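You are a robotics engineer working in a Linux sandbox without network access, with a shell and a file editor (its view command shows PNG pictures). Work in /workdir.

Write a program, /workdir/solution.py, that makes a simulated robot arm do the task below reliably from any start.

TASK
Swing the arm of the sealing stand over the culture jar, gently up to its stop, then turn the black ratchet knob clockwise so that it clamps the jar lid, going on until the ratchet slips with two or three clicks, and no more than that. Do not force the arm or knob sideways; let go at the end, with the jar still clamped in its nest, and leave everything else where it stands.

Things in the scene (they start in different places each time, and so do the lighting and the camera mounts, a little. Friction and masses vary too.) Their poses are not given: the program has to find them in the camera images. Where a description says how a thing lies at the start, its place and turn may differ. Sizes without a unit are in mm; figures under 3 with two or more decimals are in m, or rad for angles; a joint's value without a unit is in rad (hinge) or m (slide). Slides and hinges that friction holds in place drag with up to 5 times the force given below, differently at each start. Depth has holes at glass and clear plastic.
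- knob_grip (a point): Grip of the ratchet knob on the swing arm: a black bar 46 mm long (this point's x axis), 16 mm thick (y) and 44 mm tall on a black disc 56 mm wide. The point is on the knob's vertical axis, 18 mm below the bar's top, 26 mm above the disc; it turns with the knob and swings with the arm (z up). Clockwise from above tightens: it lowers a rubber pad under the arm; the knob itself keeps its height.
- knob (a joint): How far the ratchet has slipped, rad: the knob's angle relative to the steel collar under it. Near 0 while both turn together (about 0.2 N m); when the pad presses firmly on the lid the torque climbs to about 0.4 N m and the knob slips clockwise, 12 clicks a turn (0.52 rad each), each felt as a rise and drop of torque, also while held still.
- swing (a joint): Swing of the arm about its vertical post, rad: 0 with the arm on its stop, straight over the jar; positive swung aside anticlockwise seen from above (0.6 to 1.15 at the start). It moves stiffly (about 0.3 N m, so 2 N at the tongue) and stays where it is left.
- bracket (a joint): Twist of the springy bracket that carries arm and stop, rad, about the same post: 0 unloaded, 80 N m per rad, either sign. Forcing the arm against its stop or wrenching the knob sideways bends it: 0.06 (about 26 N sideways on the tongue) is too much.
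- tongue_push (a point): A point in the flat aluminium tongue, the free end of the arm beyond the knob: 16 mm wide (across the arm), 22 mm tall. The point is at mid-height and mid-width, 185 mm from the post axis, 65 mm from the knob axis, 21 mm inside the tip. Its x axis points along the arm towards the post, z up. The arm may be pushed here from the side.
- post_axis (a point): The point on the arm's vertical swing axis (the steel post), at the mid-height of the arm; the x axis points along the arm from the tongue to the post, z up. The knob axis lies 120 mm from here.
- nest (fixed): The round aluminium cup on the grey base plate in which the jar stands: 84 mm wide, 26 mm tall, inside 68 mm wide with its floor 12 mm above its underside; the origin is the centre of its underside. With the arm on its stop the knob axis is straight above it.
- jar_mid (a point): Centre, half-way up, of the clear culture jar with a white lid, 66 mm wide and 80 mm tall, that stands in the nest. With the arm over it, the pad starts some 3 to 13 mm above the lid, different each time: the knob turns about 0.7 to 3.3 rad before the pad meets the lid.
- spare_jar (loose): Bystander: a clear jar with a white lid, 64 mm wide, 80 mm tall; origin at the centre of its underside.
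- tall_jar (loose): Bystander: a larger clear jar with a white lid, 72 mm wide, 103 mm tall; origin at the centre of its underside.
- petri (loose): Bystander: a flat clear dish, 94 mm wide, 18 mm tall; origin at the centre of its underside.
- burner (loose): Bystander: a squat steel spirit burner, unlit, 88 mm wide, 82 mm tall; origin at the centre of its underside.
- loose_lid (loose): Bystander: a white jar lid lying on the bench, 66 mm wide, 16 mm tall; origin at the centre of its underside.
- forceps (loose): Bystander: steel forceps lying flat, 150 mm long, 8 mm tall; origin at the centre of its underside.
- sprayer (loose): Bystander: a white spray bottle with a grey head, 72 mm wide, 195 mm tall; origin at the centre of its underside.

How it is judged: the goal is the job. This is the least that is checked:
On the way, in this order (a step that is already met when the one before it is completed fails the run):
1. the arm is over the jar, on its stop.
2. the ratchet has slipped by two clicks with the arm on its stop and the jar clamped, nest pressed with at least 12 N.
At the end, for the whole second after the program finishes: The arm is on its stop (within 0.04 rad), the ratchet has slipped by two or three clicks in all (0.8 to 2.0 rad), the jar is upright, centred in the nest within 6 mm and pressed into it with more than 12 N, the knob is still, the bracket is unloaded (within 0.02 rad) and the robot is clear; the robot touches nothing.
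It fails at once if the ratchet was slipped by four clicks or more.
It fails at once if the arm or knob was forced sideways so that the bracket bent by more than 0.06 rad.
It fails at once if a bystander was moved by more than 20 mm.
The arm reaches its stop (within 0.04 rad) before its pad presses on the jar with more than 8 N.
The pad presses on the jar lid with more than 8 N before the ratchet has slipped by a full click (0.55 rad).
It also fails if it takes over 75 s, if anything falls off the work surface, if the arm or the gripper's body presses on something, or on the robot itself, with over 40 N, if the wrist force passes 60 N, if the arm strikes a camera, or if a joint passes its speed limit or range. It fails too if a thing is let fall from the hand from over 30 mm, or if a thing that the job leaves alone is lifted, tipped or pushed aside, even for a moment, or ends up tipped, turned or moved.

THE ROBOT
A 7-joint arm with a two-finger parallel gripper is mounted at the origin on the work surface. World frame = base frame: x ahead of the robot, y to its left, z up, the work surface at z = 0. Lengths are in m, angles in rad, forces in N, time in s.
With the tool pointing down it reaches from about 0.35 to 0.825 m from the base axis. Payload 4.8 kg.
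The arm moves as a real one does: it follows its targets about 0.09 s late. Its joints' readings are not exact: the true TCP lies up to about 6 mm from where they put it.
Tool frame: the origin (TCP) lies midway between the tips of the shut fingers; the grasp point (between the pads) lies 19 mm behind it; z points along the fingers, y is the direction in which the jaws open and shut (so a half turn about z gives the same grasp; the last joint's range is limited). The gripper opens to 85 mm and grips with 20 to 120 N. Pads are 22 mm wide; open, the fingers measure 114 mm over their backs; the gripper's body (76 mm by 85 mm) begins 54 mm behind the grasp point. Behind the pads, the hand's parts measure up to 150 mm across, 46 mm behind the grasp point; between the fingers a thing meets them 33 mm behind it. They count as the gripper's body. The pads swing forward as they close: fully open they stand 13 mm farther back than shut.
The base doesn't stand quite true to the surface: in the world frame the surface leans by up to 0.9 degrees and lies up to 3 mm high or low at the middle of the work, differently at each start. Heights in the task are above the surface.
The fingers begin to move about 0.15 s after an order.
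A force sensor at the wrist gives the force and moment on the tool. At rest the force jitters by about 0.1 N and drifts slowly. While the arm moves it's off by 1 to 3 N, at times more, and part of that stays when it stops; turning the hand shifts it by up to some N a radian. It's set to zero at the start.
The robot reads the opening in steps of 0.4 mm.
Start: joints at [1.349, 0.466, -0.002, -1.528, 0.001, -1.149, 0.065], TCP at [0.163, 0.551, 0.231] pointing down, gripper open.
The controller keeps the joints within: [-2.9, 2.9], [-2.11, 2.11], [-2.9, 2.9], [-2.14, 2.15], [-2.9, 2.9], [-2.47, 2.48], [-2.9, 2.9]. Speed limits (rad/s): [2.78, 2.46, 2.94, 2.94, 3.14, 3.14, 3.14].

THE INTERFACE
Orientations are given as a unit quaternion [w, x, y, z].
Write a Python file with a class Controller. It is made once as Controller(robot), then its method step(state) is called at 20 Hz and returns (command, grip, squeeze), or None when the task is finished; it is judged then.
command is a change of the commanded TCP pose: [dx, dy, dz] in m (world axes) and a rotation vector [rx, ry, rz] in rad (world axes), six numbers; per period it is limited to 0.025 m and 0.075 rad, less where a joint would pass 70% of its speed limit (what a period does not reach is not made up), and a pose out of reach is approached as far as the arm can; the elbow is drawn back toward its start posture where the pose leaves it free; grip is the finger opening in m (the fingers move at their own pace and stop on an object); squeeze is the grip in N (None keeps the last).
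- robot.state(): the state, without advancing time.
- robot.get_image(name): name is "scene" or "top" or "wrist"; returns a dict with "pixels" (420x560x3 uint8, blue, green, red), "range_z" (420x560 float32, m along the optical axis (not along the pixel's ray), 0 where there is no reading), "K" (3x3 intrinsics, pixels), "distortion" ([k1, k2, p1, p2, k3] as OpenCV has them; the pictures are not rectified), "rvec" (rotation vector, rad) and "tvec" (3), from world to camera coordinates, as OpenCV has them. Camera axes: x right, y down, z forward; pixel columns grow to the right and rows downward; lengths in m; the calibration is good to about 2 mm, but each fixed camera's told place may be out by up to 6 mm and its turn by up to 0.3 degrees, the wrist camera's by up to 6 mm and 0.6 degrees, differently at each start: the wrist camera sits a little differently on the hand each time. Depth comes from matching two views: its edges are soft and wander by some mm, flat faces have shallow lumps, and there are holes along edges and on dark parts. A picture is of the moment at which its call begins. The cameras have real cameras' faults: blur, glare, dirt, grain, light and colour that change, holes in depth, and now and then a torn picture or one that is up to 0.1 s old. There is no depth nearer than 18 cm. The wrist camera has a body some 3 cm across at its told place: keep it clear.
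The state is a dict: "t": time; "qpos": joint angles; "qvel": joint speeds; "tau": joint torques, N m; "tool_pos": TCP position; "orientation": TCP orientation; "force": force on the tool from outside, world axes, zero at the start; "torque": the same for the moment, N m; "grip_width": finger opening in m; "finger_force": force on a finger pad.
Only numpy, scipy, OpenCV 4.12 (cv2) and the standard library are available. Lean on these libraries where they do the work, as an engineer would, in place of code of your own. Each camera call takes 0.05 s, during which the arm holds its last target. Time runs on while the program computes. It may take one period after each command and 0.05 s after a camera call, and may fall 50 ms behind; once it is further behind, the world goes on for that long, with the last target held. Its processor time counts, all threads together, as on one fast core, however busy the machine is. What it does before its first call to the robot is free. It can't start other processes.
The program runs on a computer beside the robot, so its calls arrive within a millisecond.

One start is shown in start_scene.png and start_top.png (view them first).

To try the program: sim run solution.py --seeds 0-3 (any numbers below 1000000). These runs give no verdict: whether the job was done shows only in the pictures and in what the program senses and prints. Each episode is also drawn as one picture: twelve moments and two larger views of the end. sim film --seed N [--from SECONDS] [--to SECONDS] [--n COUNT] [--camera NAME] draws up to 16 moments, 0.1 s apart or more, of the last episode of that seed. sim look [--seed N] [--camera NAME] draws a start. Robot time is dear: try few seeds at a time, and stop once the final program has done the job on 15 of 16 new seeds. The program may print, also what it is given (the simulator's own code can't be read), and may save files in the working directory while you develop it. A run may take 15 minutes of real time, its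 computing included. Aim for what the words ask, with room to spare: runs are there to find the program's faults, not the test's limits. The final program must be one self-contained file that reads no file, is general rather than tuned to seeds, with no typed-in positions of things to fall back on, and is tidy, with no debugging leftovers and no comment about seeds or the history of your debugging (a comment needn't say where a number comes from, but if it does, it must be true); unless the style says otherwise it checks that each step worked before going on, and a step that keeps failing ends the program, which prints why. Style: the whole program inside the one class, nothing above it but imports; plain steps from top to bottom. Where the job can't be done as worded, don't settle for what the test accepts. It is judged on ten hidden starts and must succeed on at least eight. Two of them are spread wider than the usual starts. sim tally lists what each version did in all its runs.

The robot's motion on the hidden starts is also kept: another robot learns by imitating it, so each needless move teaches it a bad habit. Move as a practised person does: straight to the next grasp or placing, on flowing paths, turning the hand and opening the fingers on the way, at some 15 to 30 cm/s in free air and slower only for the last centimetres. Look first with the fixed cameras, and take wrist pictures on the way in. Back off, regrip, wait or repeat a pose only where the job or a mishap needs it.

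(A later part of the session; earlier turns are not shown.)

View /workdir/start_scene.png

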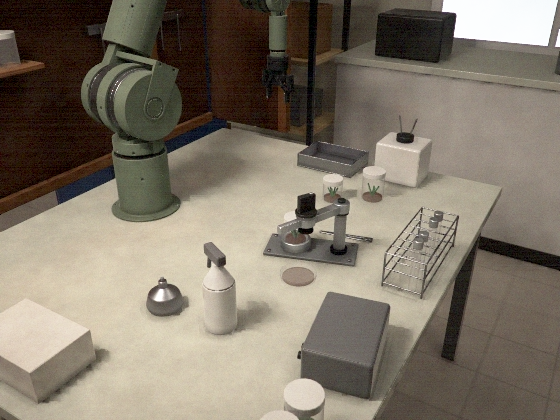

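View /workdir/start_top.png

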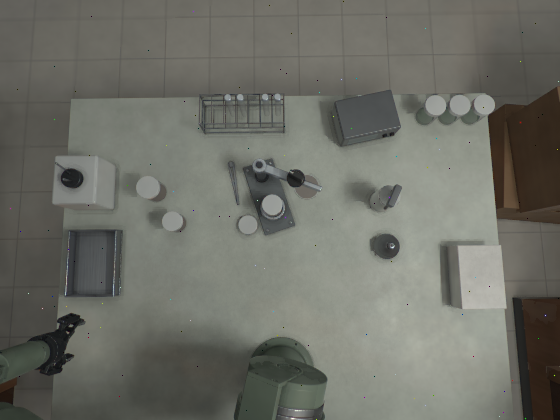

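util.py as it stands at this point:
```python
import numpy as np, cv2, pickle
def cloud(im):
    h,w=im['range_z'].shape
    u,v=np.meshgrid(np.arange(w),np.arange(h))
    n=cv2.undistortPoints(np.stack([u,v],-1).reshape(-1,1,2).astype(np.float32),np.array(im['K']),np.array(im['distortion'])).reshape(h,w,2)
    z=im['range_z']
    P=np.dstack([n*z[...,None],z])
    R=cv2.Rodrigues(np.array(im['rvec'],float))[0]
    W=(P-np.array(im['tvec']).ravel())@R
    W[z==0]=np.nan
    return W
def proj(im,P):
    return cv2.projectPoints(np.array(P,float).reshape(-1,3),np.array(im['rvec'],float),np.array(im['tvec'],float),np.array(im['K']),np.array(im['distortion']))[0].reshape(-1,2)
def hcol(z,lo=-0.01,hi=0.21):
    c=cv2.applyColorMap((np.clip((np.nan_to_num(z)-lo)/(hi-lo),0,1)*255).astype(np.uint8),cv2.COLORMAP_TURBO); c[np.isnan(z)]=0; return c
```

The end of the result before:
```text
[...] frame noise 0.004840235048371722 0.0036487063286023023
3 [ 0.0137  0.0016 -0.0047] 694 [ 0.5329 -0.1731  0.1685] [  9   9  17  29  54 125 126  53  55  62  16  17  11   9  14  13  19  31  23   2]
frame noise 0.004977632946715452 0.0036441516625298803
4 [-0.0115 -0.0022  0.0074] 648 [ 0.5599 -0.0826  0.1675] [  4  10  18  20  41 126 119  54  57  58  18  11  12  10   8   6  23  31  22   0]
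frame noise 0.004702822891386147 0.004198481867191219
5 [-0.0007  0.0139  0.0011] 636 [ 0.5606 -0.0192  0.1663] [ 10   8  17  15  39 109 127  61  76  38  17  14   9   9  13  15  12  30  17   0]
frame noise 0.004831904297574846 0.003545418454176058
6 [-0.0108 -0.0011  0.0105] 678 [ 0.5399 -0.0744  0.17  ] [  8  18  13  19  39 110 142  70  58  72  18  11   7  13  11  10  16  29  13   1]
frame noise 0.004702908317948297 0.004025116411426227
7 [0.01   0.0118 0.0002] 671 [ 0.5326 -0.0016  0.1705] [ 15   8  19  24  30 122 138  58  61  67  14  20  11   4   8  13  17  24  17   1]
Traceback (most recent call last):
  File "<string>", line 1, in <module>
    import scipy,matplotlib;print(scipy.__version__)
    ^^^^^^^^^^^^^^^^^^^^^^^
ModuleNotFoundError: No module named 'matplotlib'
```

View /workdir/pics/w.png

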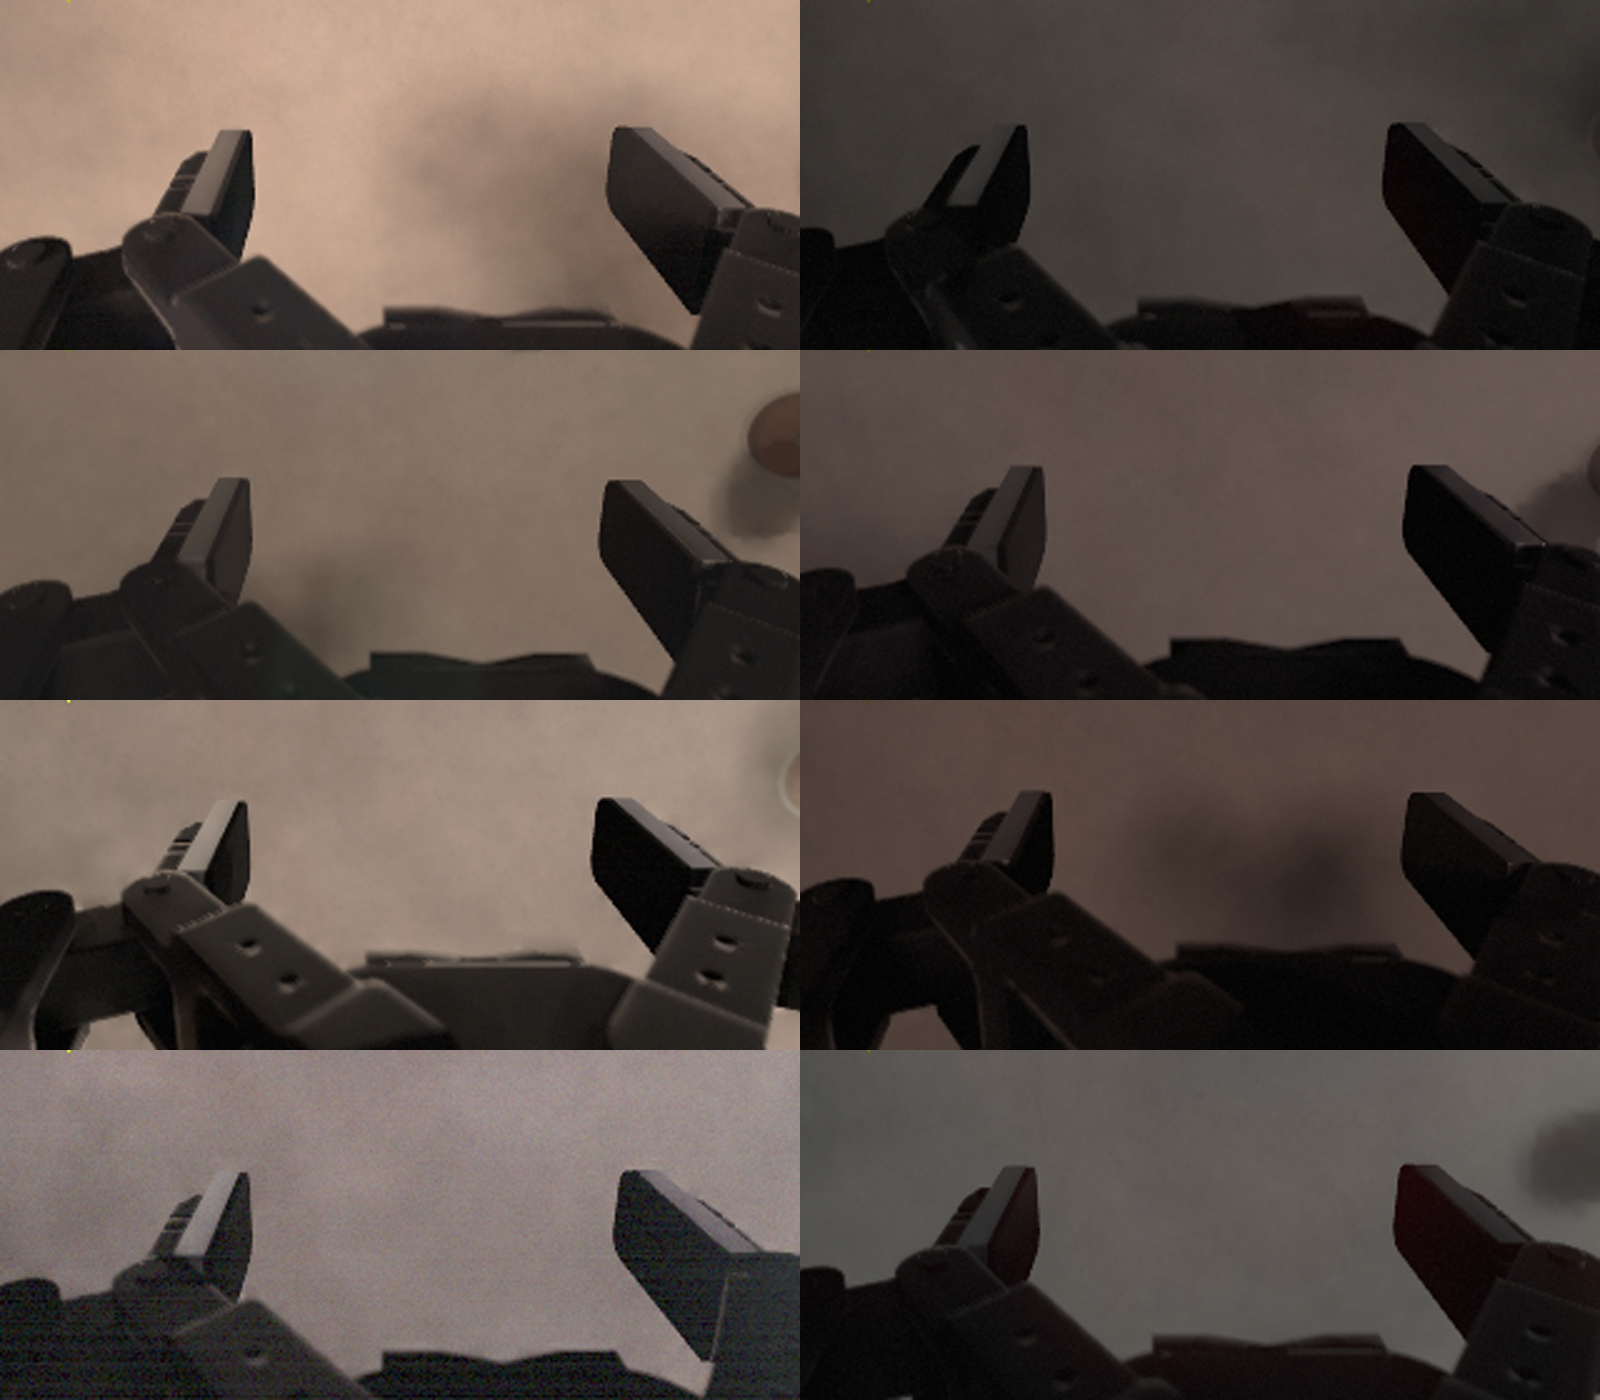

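```bash
cd /workdir; cat > v3.py <<'E'
from util import *
from scipy import ndimage as ni
np.set_printoptions(precision=4,suppress=True,linewidth=200)
allp=[];alls=[]
for s in range(8):
    d=pickle.load(open(f'data/s{s}.pkl','rb'))
    import warnings; warnings.simplefilter('ignore')
    W=np.nanmedian([cloud(i) for i in d['top']],0)
    P=W[np.isfinite(W[...,2])]; Q=P[(abs(P[:,2])<0.025)&(P[:,0]>0.2)]
    for k in range(3):
        c=np.linalg.lstsq(np.c_[Q[:,:2],np.ones(len(Q))],Q[:,2],rcond=None)[0]; Q=Q[abs(Q[:,2]-Q[:,:2]@c[:2]-c[2])<0.008]
    W[...,2]-=W[...,:2]@c[:2]+c[2]; H=W[...,2]
    l,n=ni.label((H>0.125)&(H<0.24))
    oth=[]
    for k in range(1,n+1):
        m=l==k; p=W[m]
        if m.sum()>200 and abs(p[:,1].mean())<0.22 and p[:,0].mean()>0.3:
            kn=p[p[:,2]>0.195].mean(0)[:2]; u=np.linalg.svd(p[:,:2]-p[:,:2].mean(0),full_matrices=False)[2][0]
            if (p[:,:2].mean(0)-kn)@u<0:u=-u
        elif m.sum()>30: oth.append(p)
    R=np.array([u,[-u[1],u[0]]]); P=W[np.isfinite(H)]; q=np.c_[(P[:,:2]-kn)@R.T,P[:,2]]
    allp.append(q[(abs(q[:,0]-.03)<.15)&(abs(q[:,1])<.15)])
    S=np.nanmedian([cloud(i) for i in d['scene']],0); S=S[np.isfinite(S[...,2])]; S[:,2]-=S[:,:2]@c[:2]+c[2]
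    tg=kn-0.07*u
    print(s,'knob',kn,'post',kn+.12*u,'dir',np.arctan2(u[1],u[0]).round(2),[(p.mean(0),np.linalg.norm(p[:,:2]-tg,axis=1).min().round(3)) for p in oth if p[:,1].mean()<-.2])
q=np.vstack(allp)
img=np.zeros((900+750,900,3),np.uint8); col=hcol(q[:,2:3],0.08,0.225)[:,0]
for p,c in zip(q,col):
    if p[2]>0.05:
        cv2.circle(img,(int((p[0]+.12)*3000),int((.15-p[1])*3000)),2,c.tolist(),-1)
        if abs(p[1])<0.004: cv2.circle(img,(int((p[0]+.12)*3000),int(1650-p[2]*3000)),2,c.tolist(),-1)
cv2.imwrite('pics/m.png',img)
for x in np.arange(-.095,.15,.01):
    m=(abs(q[:,0]-x)<.005)&(abs(q[:,1])<.004); print(round(x,3),np.median(q[m,2]).round(4),end='; ')
m=(q[:,1]>.05)&(q[:,2]>.09);print('lid',np.median(q[m,2]))
E
python3 v3.py
```

View /workdir/pics/m.png

```text
0 knob [ 0.4772 -0.1557] post [ 0.5488 -0.0593] dir 0.93 [(array([ 0.619 , -0.3964,  0.1656]), np.float64(0.231))]
1 knob [ 0.6271 -0.0051] post [0.6725 0.106 ] dir 1.18 [(array([ 0.5776, -0.3706,  0.1633]), np.float64(0.276))]
2 knob [ 0.4824 -0.1452] post [ 0.6016 -0.1318] dir 0.11 [(array([ 0.546 , -0.3704,  0.1631]), np.float64(0.234))]
3 knob [ 0.5105 -0.201 ] post [ 0.5869 -0.1084] dir 0.88 [(array([ 0.5477, -0.3705,  0.164 ]), np.float64(0.122))]
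4 knob [ 0.5383 -0.1087] post [ 0.6173 -0.0184] dir 0.85 [(array([ 0.5531, -0.3962,  0.1641]), np.float64(0.217))]
5 knob [ 0.5253 -0.0281] post [ 0.6428 -0.004 ] dir 0.2 [(array([ 0.5876, -0.4104,  0.1597]), np.float64(0.366))]
6 knob [ 0.5108 -0.0909] post [ 0.6148 -0.0311] dir 0.52 [(array([ 0.6177, -0.3612,  0.1624]), np.float64(0.265))]
7 knob [ 0.4994 -0.0154] post [0.6109 0.0289] dir 0.38 [(array([ 0.5415, -0.363 ,  0.1612]), np.float64(0.316))]
-0.095 -0.0001; -0.085 0.0027; -0.075 0.1497; -0.065 0.1537; -0.055 0.1548; -0.045 0.1552; -0.035 0.1553; -0.025 0.1656; -0.015 0.1881; -0.005 0.2146; 0.005 0.213; 0.015 0.1813; 0.025 0.1646; 0.035 0.1556; 0.045 0.1545; 0.055 0.1534; 0.065 0.1535; 0.075 0.153; 0.085 0.1533; 0.095 0.1542; 0.105 0.1581; 0.115 0.1662; 0.125 0.1665; 0.135 0.1602; 0.145 0.0391; lid 0.10365198552424527
```

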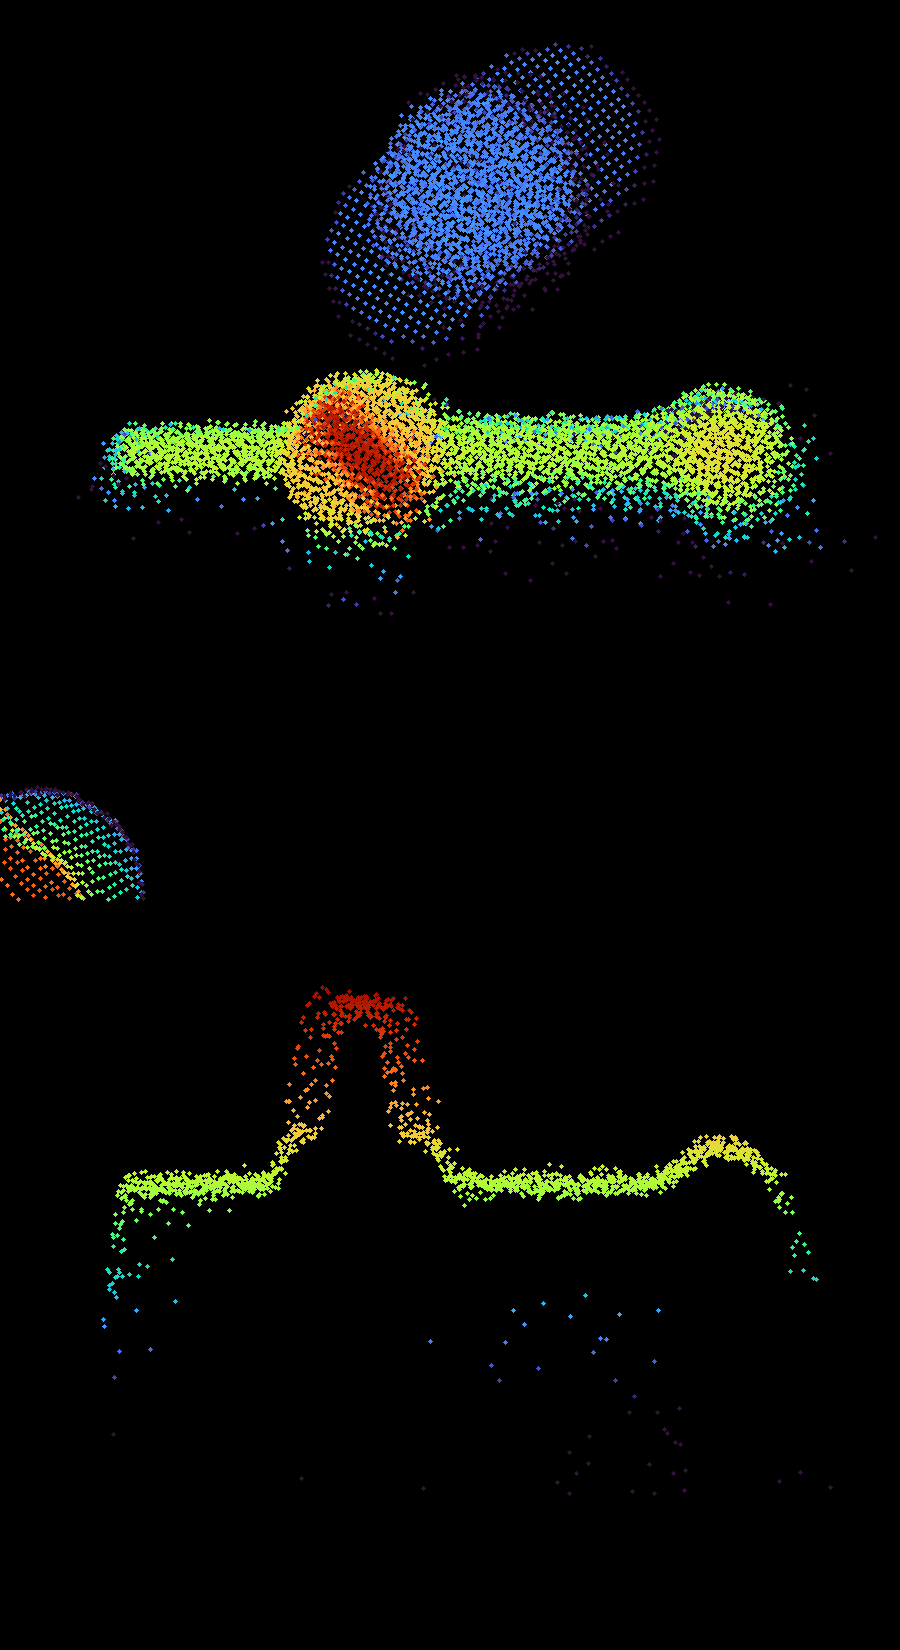

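```bash
cd /workdir; cat > fly.py <<'E'
import numpy as np, pickle
from scipy.spatial.transform import Rotation as Ro
class Controller:
    def __init__(s, robot): s.r=robot; s.g=s.run(); s.log=[]; s.ims=[]
    def step(s, st):
        s.st=st; c=next(s.g,None); s.log.append((st,s.p.copy(),s.yaw))
        if c is None: pickle.dump((s.log,s.ims),open('data/fly.pkl','wb'))
        return c
    def go(s,p,yaw,T):
        p0,y0=s.p.copy(),s.yaw; n=int(T*20)
        for i in range(1,n+1):
            u=i/n; u=u*u*(3-2*u); q=p0+(np.array(p)-p0)*u; y=y0+(yaw-y0)*u
            c=np.r_[q-s.p,0,0,y-s.yaw]; s.p,s.yaw=q,y
            yield c,0.05,60
    def pic(s): s.ims.append((s.r.state(),s.r.get_image('wrist'),s.r.get_image('scene')))
    def run(s):
        s.p=s.st['tool_pos'].copy(); R=Ro.from_quat(s.st['orientation'],scalar_first=True).as_matrix(); s.yaw=np.arctan2(R[1,0],R[0,0])
        yield from s.go([0.435,-0.212,0.30],0.93,3.5); s.pic()
        yield from s.go([0.435,-0.212,0.26],0.93,.5); s.pic()
        yield from s.go([0.435,-0.212,0.2],0.93,.6); s.pic()
        yield from s.go([0.35,-0.04,0.2],0,1.2)
        yield from s.go([0.35,-0.04,0.135],0,.8)
        yield from s.go([0.30,-0.04,0.135],0,.8)
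E
sim run fly.py --seeds 0; cat > v4.py <<'E'
from util import *
np.set_printoptions(precision=4,suppress=True,linewidth=200)
log,ims=pickle.load(open('data/fly.pkl','rb'))
for st,p,y in log[::5]: print(round(st['t'],2),p,st['tool_pos'],st['qpos'].round(2),st['force'].round(1),st['torque'].round(3))
A=[];b=[]
for st,p,y in log:
    q=st['qpos'];P=st['tool_pos']
    A+=[[np.sin(q[1]),np.sin(q[1]-q[3]),0],[np.cos(q[1]),np.cos(q[1]-q[3]),1]];b+=[np.hypot(*P[:2]),P[2]]
print(np.linalg.lstsq(A,b,rcond=None)[:2])
cv2.imwrite('pics/w.png',np.vstack([np.hstack([w['pixels'],hcol(cloud(w)[...,2],0,.23),sc['pixels']]) for st,w,sc in ims]))
E
python3 v4.py
```

View /workdir/pics/w.png

```text
seed 0: ran (9.0 s)
  peaks (forces smoothed over 0.04 s; joint_speed as a share of its limit): {'wrist_N': 1.17, 'joint_speed': 0.52}
seed 0 drawn, picture: /workdir/pics/film_9_0.png
1 run
0.0 [0.1632 0.5504 0.2306] [0.163  0.5509 0.2306] [ 1.35  0.47 -0.   -1.53  0.   -1.15  0.06] [0. 0. 0.] [-0.002 -0.001 -0.003]
0.25 [0.1687 0.5351 0.232 ] [0.1633 0.5484 0.2305] [ 1.35  0.46 -0.   -1.53  0.   -1.15  0.06] [-0.2  0.6 -0.2] [0.027 0.032 0.011]
0.5 [0.181  0.5003 0.2352] [0.1735 0.5208 0.2331] [ 1.34  0.42 -0.03 -1.59  0.01 -1.13  0.04] [-0.2  0.4  0.4] [ 0.024  0.006 -0.007]
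0.75 [0.1991 0.4496 0.2398] [0.1895 0.4783 0.2397] [ 1.32  0.35 -0.07 -1.68  0.02 -1.11 -0.01] [-1.9 -0.8  1. ] [ 0.015 -0.004  0.002]
1.0 [0.2218 0.3861 0.2456] [0.2097 0.4209 0.2445] [ 1.28  0.28 -0.12 -1.78  0.04 -1.09 -0.07] [ 0.6  0.5 -1. ] [ 0.017  0.    -0.005]
1.25 [0.2477 0.3133 0.2522] [0.2338 0.3525 0.2509] [ 1.23  0.19 -0.18 -1.87  0.04 -1.08 -0.16] [0.  0.3 0.1] [-0.003 -0.014  0.006]
1.5 [0.2758 0.2346 0.2594] [0.2603 0.2786 0.2577] [ 1.16  0.11 -0.26 -1.94  0.04 -1.08 -0.27] [ 1.3  1.3 -0. ] [ 0.005 -0.025 -0.008]
1.75 [0.3048 0.1531 0.2668] [0.2888 0.2    0.2649] [ 1.06  0.06 -0.36 -1.98  0.04 -1.09 -0.43] [ 1.   1.1 -0.3] [-0.012 -0.025 -0.007]
2.0 [0.3336 0.0723 0.2741] [0.3144 0.1149 0.2695] [ 0.93  0.05 -0.46 -1.98  0.03 -1.11 -0.63] [ 1.2 -0.7  0.2] [-0.029 -0.004 -0.012]
2.25 [ 0.361  -0.0045  0.2811] [0.3424 0.0349 0.278 ] [ 0.76  0.09 -0.55 -1.93  0.06 -1.13 -0.86] [ 2.4 -0.5  1.5] [-0.03  -0.049 -0.018]
2.5 [ 0.3858 -0.0739  0.2874] [ 0.3682 -0.0385  0.2836] [ 0.54  0.17 -0.59 -1.85  0.11 -1.15 -1.09] [ 1.  -0.7 -0.5] [-0.03  -0.06  -0.017]
2.75 [ 0.4067 -0.1327  0.2928] [ 0.3899 -0.1061  0.29  ] [ 0.33  0.24 -0.58 -1.76  0.14 -1.18 -1.26] [ 2.9  0.5 -1.5] [-0.048 -0.068 -0.007]
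3.0 [ 0.4227 -0.1774  0.2969] [ 0.4087 -0.1582  0.2952] [ 0.16  0.3  -0.54 -1.67  0.17 -1.21 -1.37] [ 1.3 -2.8  0.7] [-0.044 -0.075 -0.009]
3.25 [ 0.4324 -0.2048  0.2993] [ 0.422  -0.1951  0.2989] [ 0.03  0.34 -0.49 -1.61  0.17 -1.23 -1.42] [ 2.5 -1.4  0.5] [-0.051 -0.077 -0.017]
3.5 [ 0.435  -0.212   0.2989] [ 0.4319 -0.2099  0.3009] [-0.03  0.36 -0.45 -1.57  0.17 -1.25 -1.44] [ 2.8 -0.5 -0.4] [-0.03  -0.076 -0.017]
3.85 [ 0.435  -0.212   0.2741] [ 0.4399 -0.212   0.2957] [-0.05  0.36 -0.42 -1.58  0.16 -1.23 -1.43] [ 3.7 -1.2  1.3] [-0.04  -0.114 -0.006]
4.1 [ 0.435  -0.212   0.2588] [ 0.4337 -0.2107  0.2621] [-0.08  0.38 -0.39 -1.64  0.15 -1.16 -1.43] [ 2.5 -1.3 -0.7] [-0.025 -0.062 -0.012]
4.45 [ 0.435 -0.212  0.23 ] [ 0.4377 -0.2125  0.2505] [-0.1   0.38 -0.36 -1.66  0.15 -1.12 -1.43] [ 3.  -0.2 -0. ] [-0.034 -0.096 -0.012]
4.7 [ 0.435  -0.212   0.2012] [ 0.4349 -0.2131  0.2169] [-0.12  0.41 -0.33 -1.72  0.15 -1.04 -1.43] [ 1.9 -2.   0.2] [-0.031 -0.066 -0.008]
5.05 [ 0.4287 -0.1993  0.2   ] [ 0.4333 -0.2123  0.1987] [-0.13  0.42 -0.32 -1.74  0.15 -1.01 -1.42] [ 2.5 -2.1  0. ] [-0.101 -0.097 -0.018]
5.3 [ 0.4081 -0.1576  0.2   ] [ 0.4209 -0.1842  0.1978] [-0.06  0.39 -0.34 -1.8   0.15 -0.99 -1.22] [ 4.4 -2.9 -0.7] [-0.08  -0.121 -0.024]
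5.55 [ 0.382  -0.1047  0.2   ] [ 0.397  -0.134   0.1993] [ 0.09  0.33 -0.39 -1.89  0.15 -0.96 -0.86] [ 4.4 -2.4  2.1] [-0.096 -0.159 -0.031]
5.8 [ 0.3595 -0.0593  0.2   ] [ 0.3718 -0.0789  0.1997] [ 0.28  0.26 -0.45 -1.97  0.15 -0.94 -0.46] [ 6.4 -4.8  0.6] [-0.136 -0.173 -0.054]
6.05 [ 0.35 -0.04  0.2 ] [ 0.3538 -0.0424  0.2001] [ 0.42  0.22 -0.48 -2.02  0.14 -0.93 -0.17] [ 5.5 -5.4  0.3] [-0.163 -0.163 -0.065]
6.3 [ 0.35   -0.04    0.1849] [ 0.3529 -0.0371  0.1987] [ 0.45  0.22 -0.49 -2.03  0.13 -0.91 -0.11] [ 5.2 -6.6  0.7] [-0.193 -0.192 -0.074]
6.55 [ 0.35   -0.04    0.1556] [ 0.3502 -0.0419  0.1729] [ 0.43  0.27 -0.48 -2.07  0.16 -0.84 -0.15] [ 4.2 -7.4 -0.3] [-0.211 -0.173 -0.069]
6.8 [ 0.35   -0.04    0.1357] [ 0.3483 -0.0419  0.1427] [ 0.4   0.33 -0.47 -2.09  0.21 -0.77 -0.19] [ 5.3 -6.6 -0.6] [-0.212 -0.184 -0.068]
7.05 [ 0.3422 -0.04    0.135 ] [ 0.3481 -0.0406  0.1337] [ 0.4   0.35 -0.47 -2.1   0.22 -0.74 -0.21] [ 6.1 -6.6  0.3] [-0.216 -0.218 -0.061]
7.3 [ 0.3203 -0.04    0.135 ] [ 0.3326 -0.0401  0.1358] [ 0.46  0.34 -0.53 -2.13  0.26 -0.74 -0.24] [ 5.7 -6.4 -0.3] [-0.242 -0.193 -0.081]
7.55 [ 0.3021 -0.04    0.135 ] [ 0.3132 -0.0388  0.1388] [ 0.6   0.36 -0.69 -2.14  0.36 -0.74 -0.32] [ 6.2 -5.8  0.1] [-0.202 -0.181 -0.077]
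(array([ 0.4377,  0.3564, -0.0002]), array([0.117]))
```

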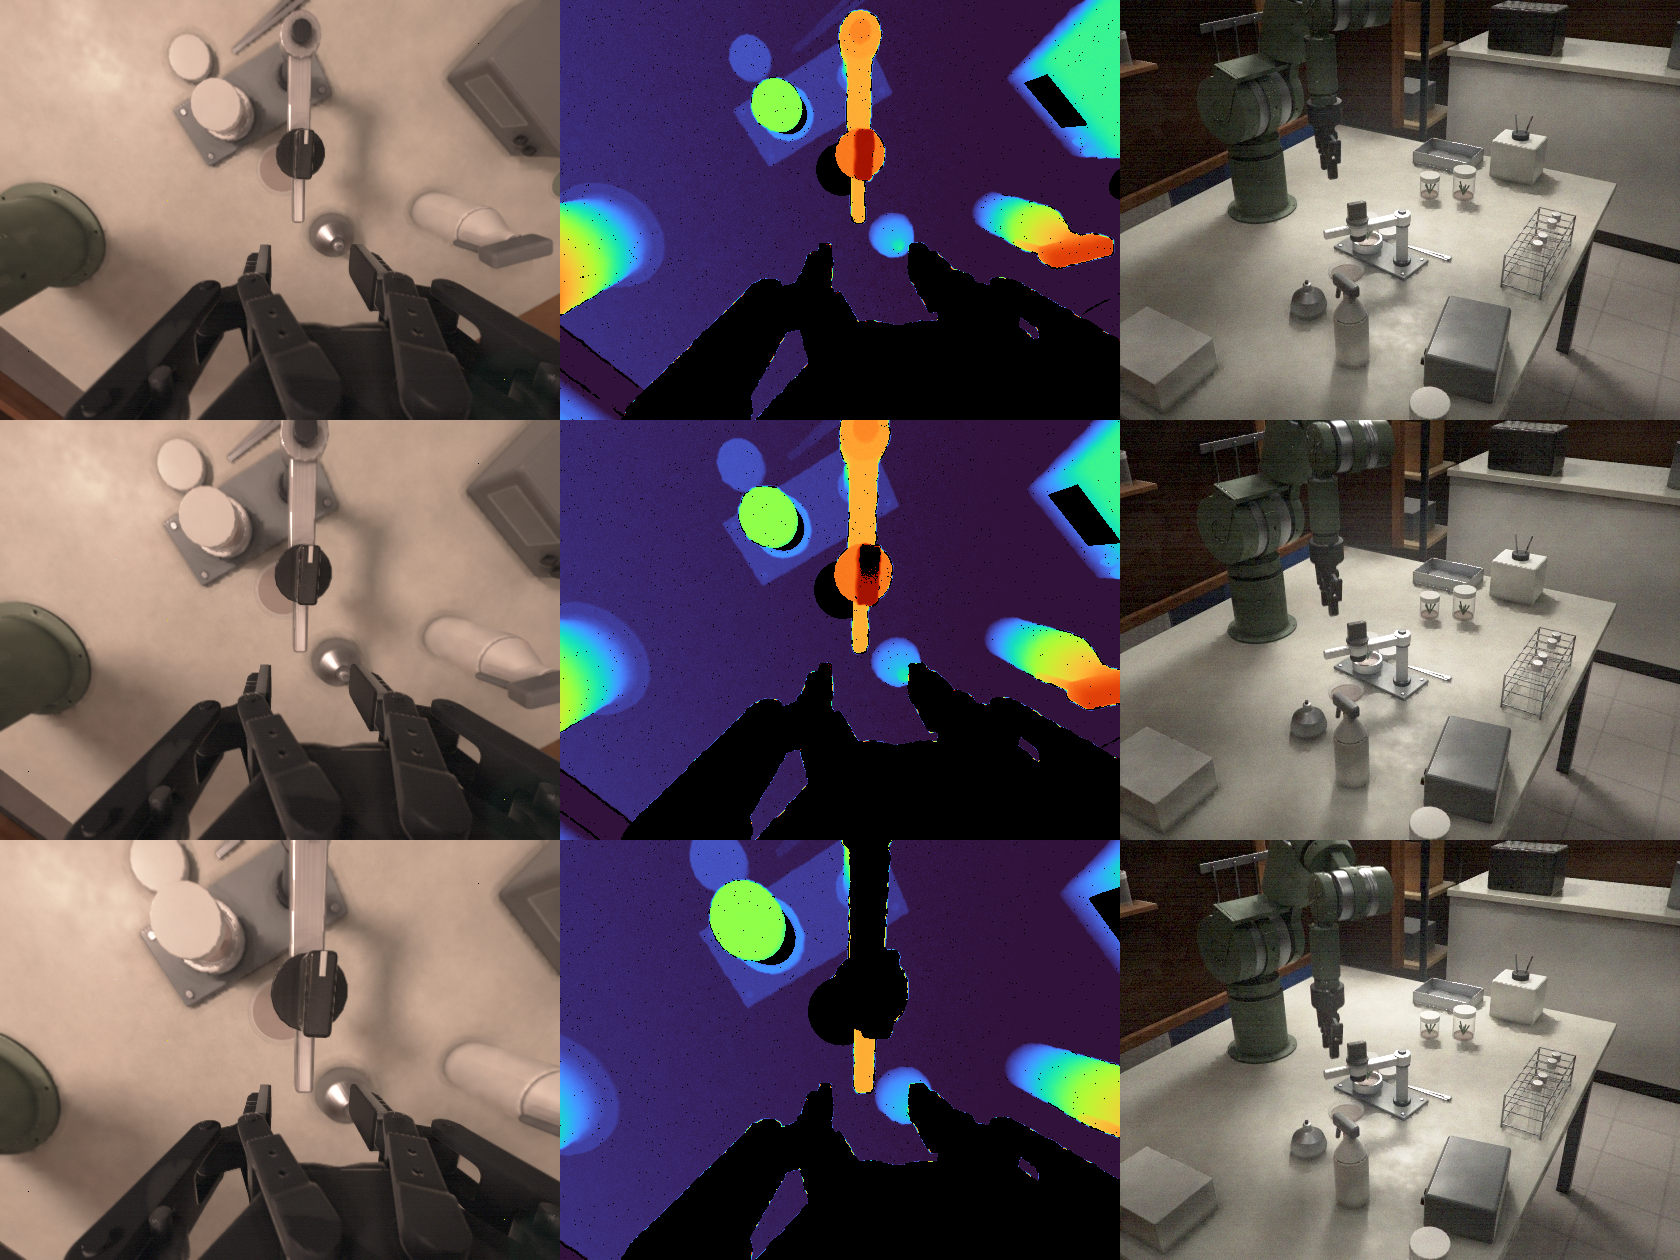

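```bash
cd /workdir; python3 - <<'E'
s=open('fly.py').read()
s=s[:s.index("        yield from s.go([0.435")]+'''        yield from s.go([0.5,-0.05,0.32],0.5,3); 
        yield from s.go([0.5,-0.05,0.32],0.5,.3); s.pic()
        yield from s.go([0.5,-0.05,0.32],2.3,2); 
        yield from s.go([0.5,-0.05,0.32],2.3,.5); s.pic()
        for i in range(100):
            s.yaw-=0.05; yield np.r_[0,0,0,0,0,-0.05],0.05,60
        yield from s.go(s.p,s.yaw,.5); s.pic()
'''
s=s.replace("open('data/fly.pkl','wb'))","open(f:='data/spin%d.pkl'%__import__('time').time_ns(),'wb')); print(f)")
open('spin.py','w').write(s)
E
sim run spin.py --seeds 0-2
cat >> util.py <<'E'
def plot(x,ys,w=800,h=260,title='',ylim=None):
    img=np.full((h,w,3),255,np.uint8); x=np.array(x,float); ys=np.array(ys,float).reshape(len(x),-1)
    lo,hi=ylim or (np.nanmin(ys),np.nanmax(ys)+1e-9); x0,x1=x.min(),x.max()+1e-9
    X=lambda v:(45+(v-x0)/(x1-x0)*(w-55)); Y=lambda v:(h-20-(v-lo)/(hi-lo)*(h-35))
    def ticks(a,b,n):
        s=10**np.floor(np.log10((b-a)/n)); s*=[k for k in(1,2,5,10) if (b-a)/(s*k)<=n][0]; return np.arange(np.ceil(a/s)*s,b,s)
    for t in ticks(lo,hi,8): cv2.line(img,(45,int(Y(t))),(w,int(Y(t))),(220,)*3); cv2.putText(img,'%g'%round(t,4),(0,int(Y(t))+4),0,.38,(0,0,0))
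    for t in ticks(x0,x1,14): cv2.line(img,(int(X(t)),0),(int(X(t)),h-20),(220,)*3); cv2.putText(img,'%g'%round(t,4),(int(X(t))-8,h-5),0,.38,(0,0,0))
    for y,c in zip(ys.T,[(0,0,220),(0,150,0),(220,0,0),(0,0,0),(200,0,200),(0,160,220)]):
        m=np.isfinite(y); cv2.polylines(img,[np.c_[X(x[m]),Y(y[m])].astype(np.int32)],False,c,1,cv2.LINE_AA)
    cv2.putText(img,title,(50,12),0,.45,(0,0,0)); return img
from scipy.spatial.transform import Rotation as Ro
def yawof(sts):
    R=Ro.from_quat([s['orientation'] for s in sts],scalar_first=True).as_matrix(); return np.unwrap(np.arctan2(R[:,1,0],R[:,0,0]))
E
cat > v5.py <<'E'
from util import *
import glob
rows=[]
for f in sorted(glob.glob('data/spin*')):
    log,ims=pickle.load(open(f,'rb')); S=[l[0] for l in log]; y=yawof(S); g=lambda k:np.array([s[k] for s in S])
    rows.append(np.hstack([plot(y,g('force'),550,400,'F vs yaw'),plot(y,g('torque'),550,400,'M'),plot(g('t')[62:],1000*(g('tool_pos')-[l[1] for l in log])[62:],550,400,'pos err')]))
cv2.imwrite('pics/p.png',np.vstack(rows))
E
python3 v5.py
```

View /workdir/pics/p.png

```text
seed 0: ran (12.9 s)
  peaks (forces smoothed over 0.04 s; joint_speed as a share of its limit): {'wrist_N': 0.86, 'joint_speed': 0.41}
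  printed:
    data/spin1799188778302663851.pkl
seed 1: ran (12.9 s)
  peaks (forces smoothed over 0.04 s; joint_speed as a share of its limit): {'wrist_N': 0.86, 'joint_speed': 0.41}
  printed:
    data/spin1799188778200274178.pkl
seed 2: ran (12.9 s)
  peaks (forces smoothed over 0.04 s; joint_speed as a share of its limit): {'wrist_N': 0.88, 'joint_speed': 0.41}
  printed:
    data/spin1799188778183996156.pkl
seed 0 drawn, picture: /workdir/pics/film_12_0.png
seed 1 drawn, picture: /workdir/pics/film_12_1.png
seed 2 drawn, picture: /workdir/pics/film_12_2.png
3 run
```

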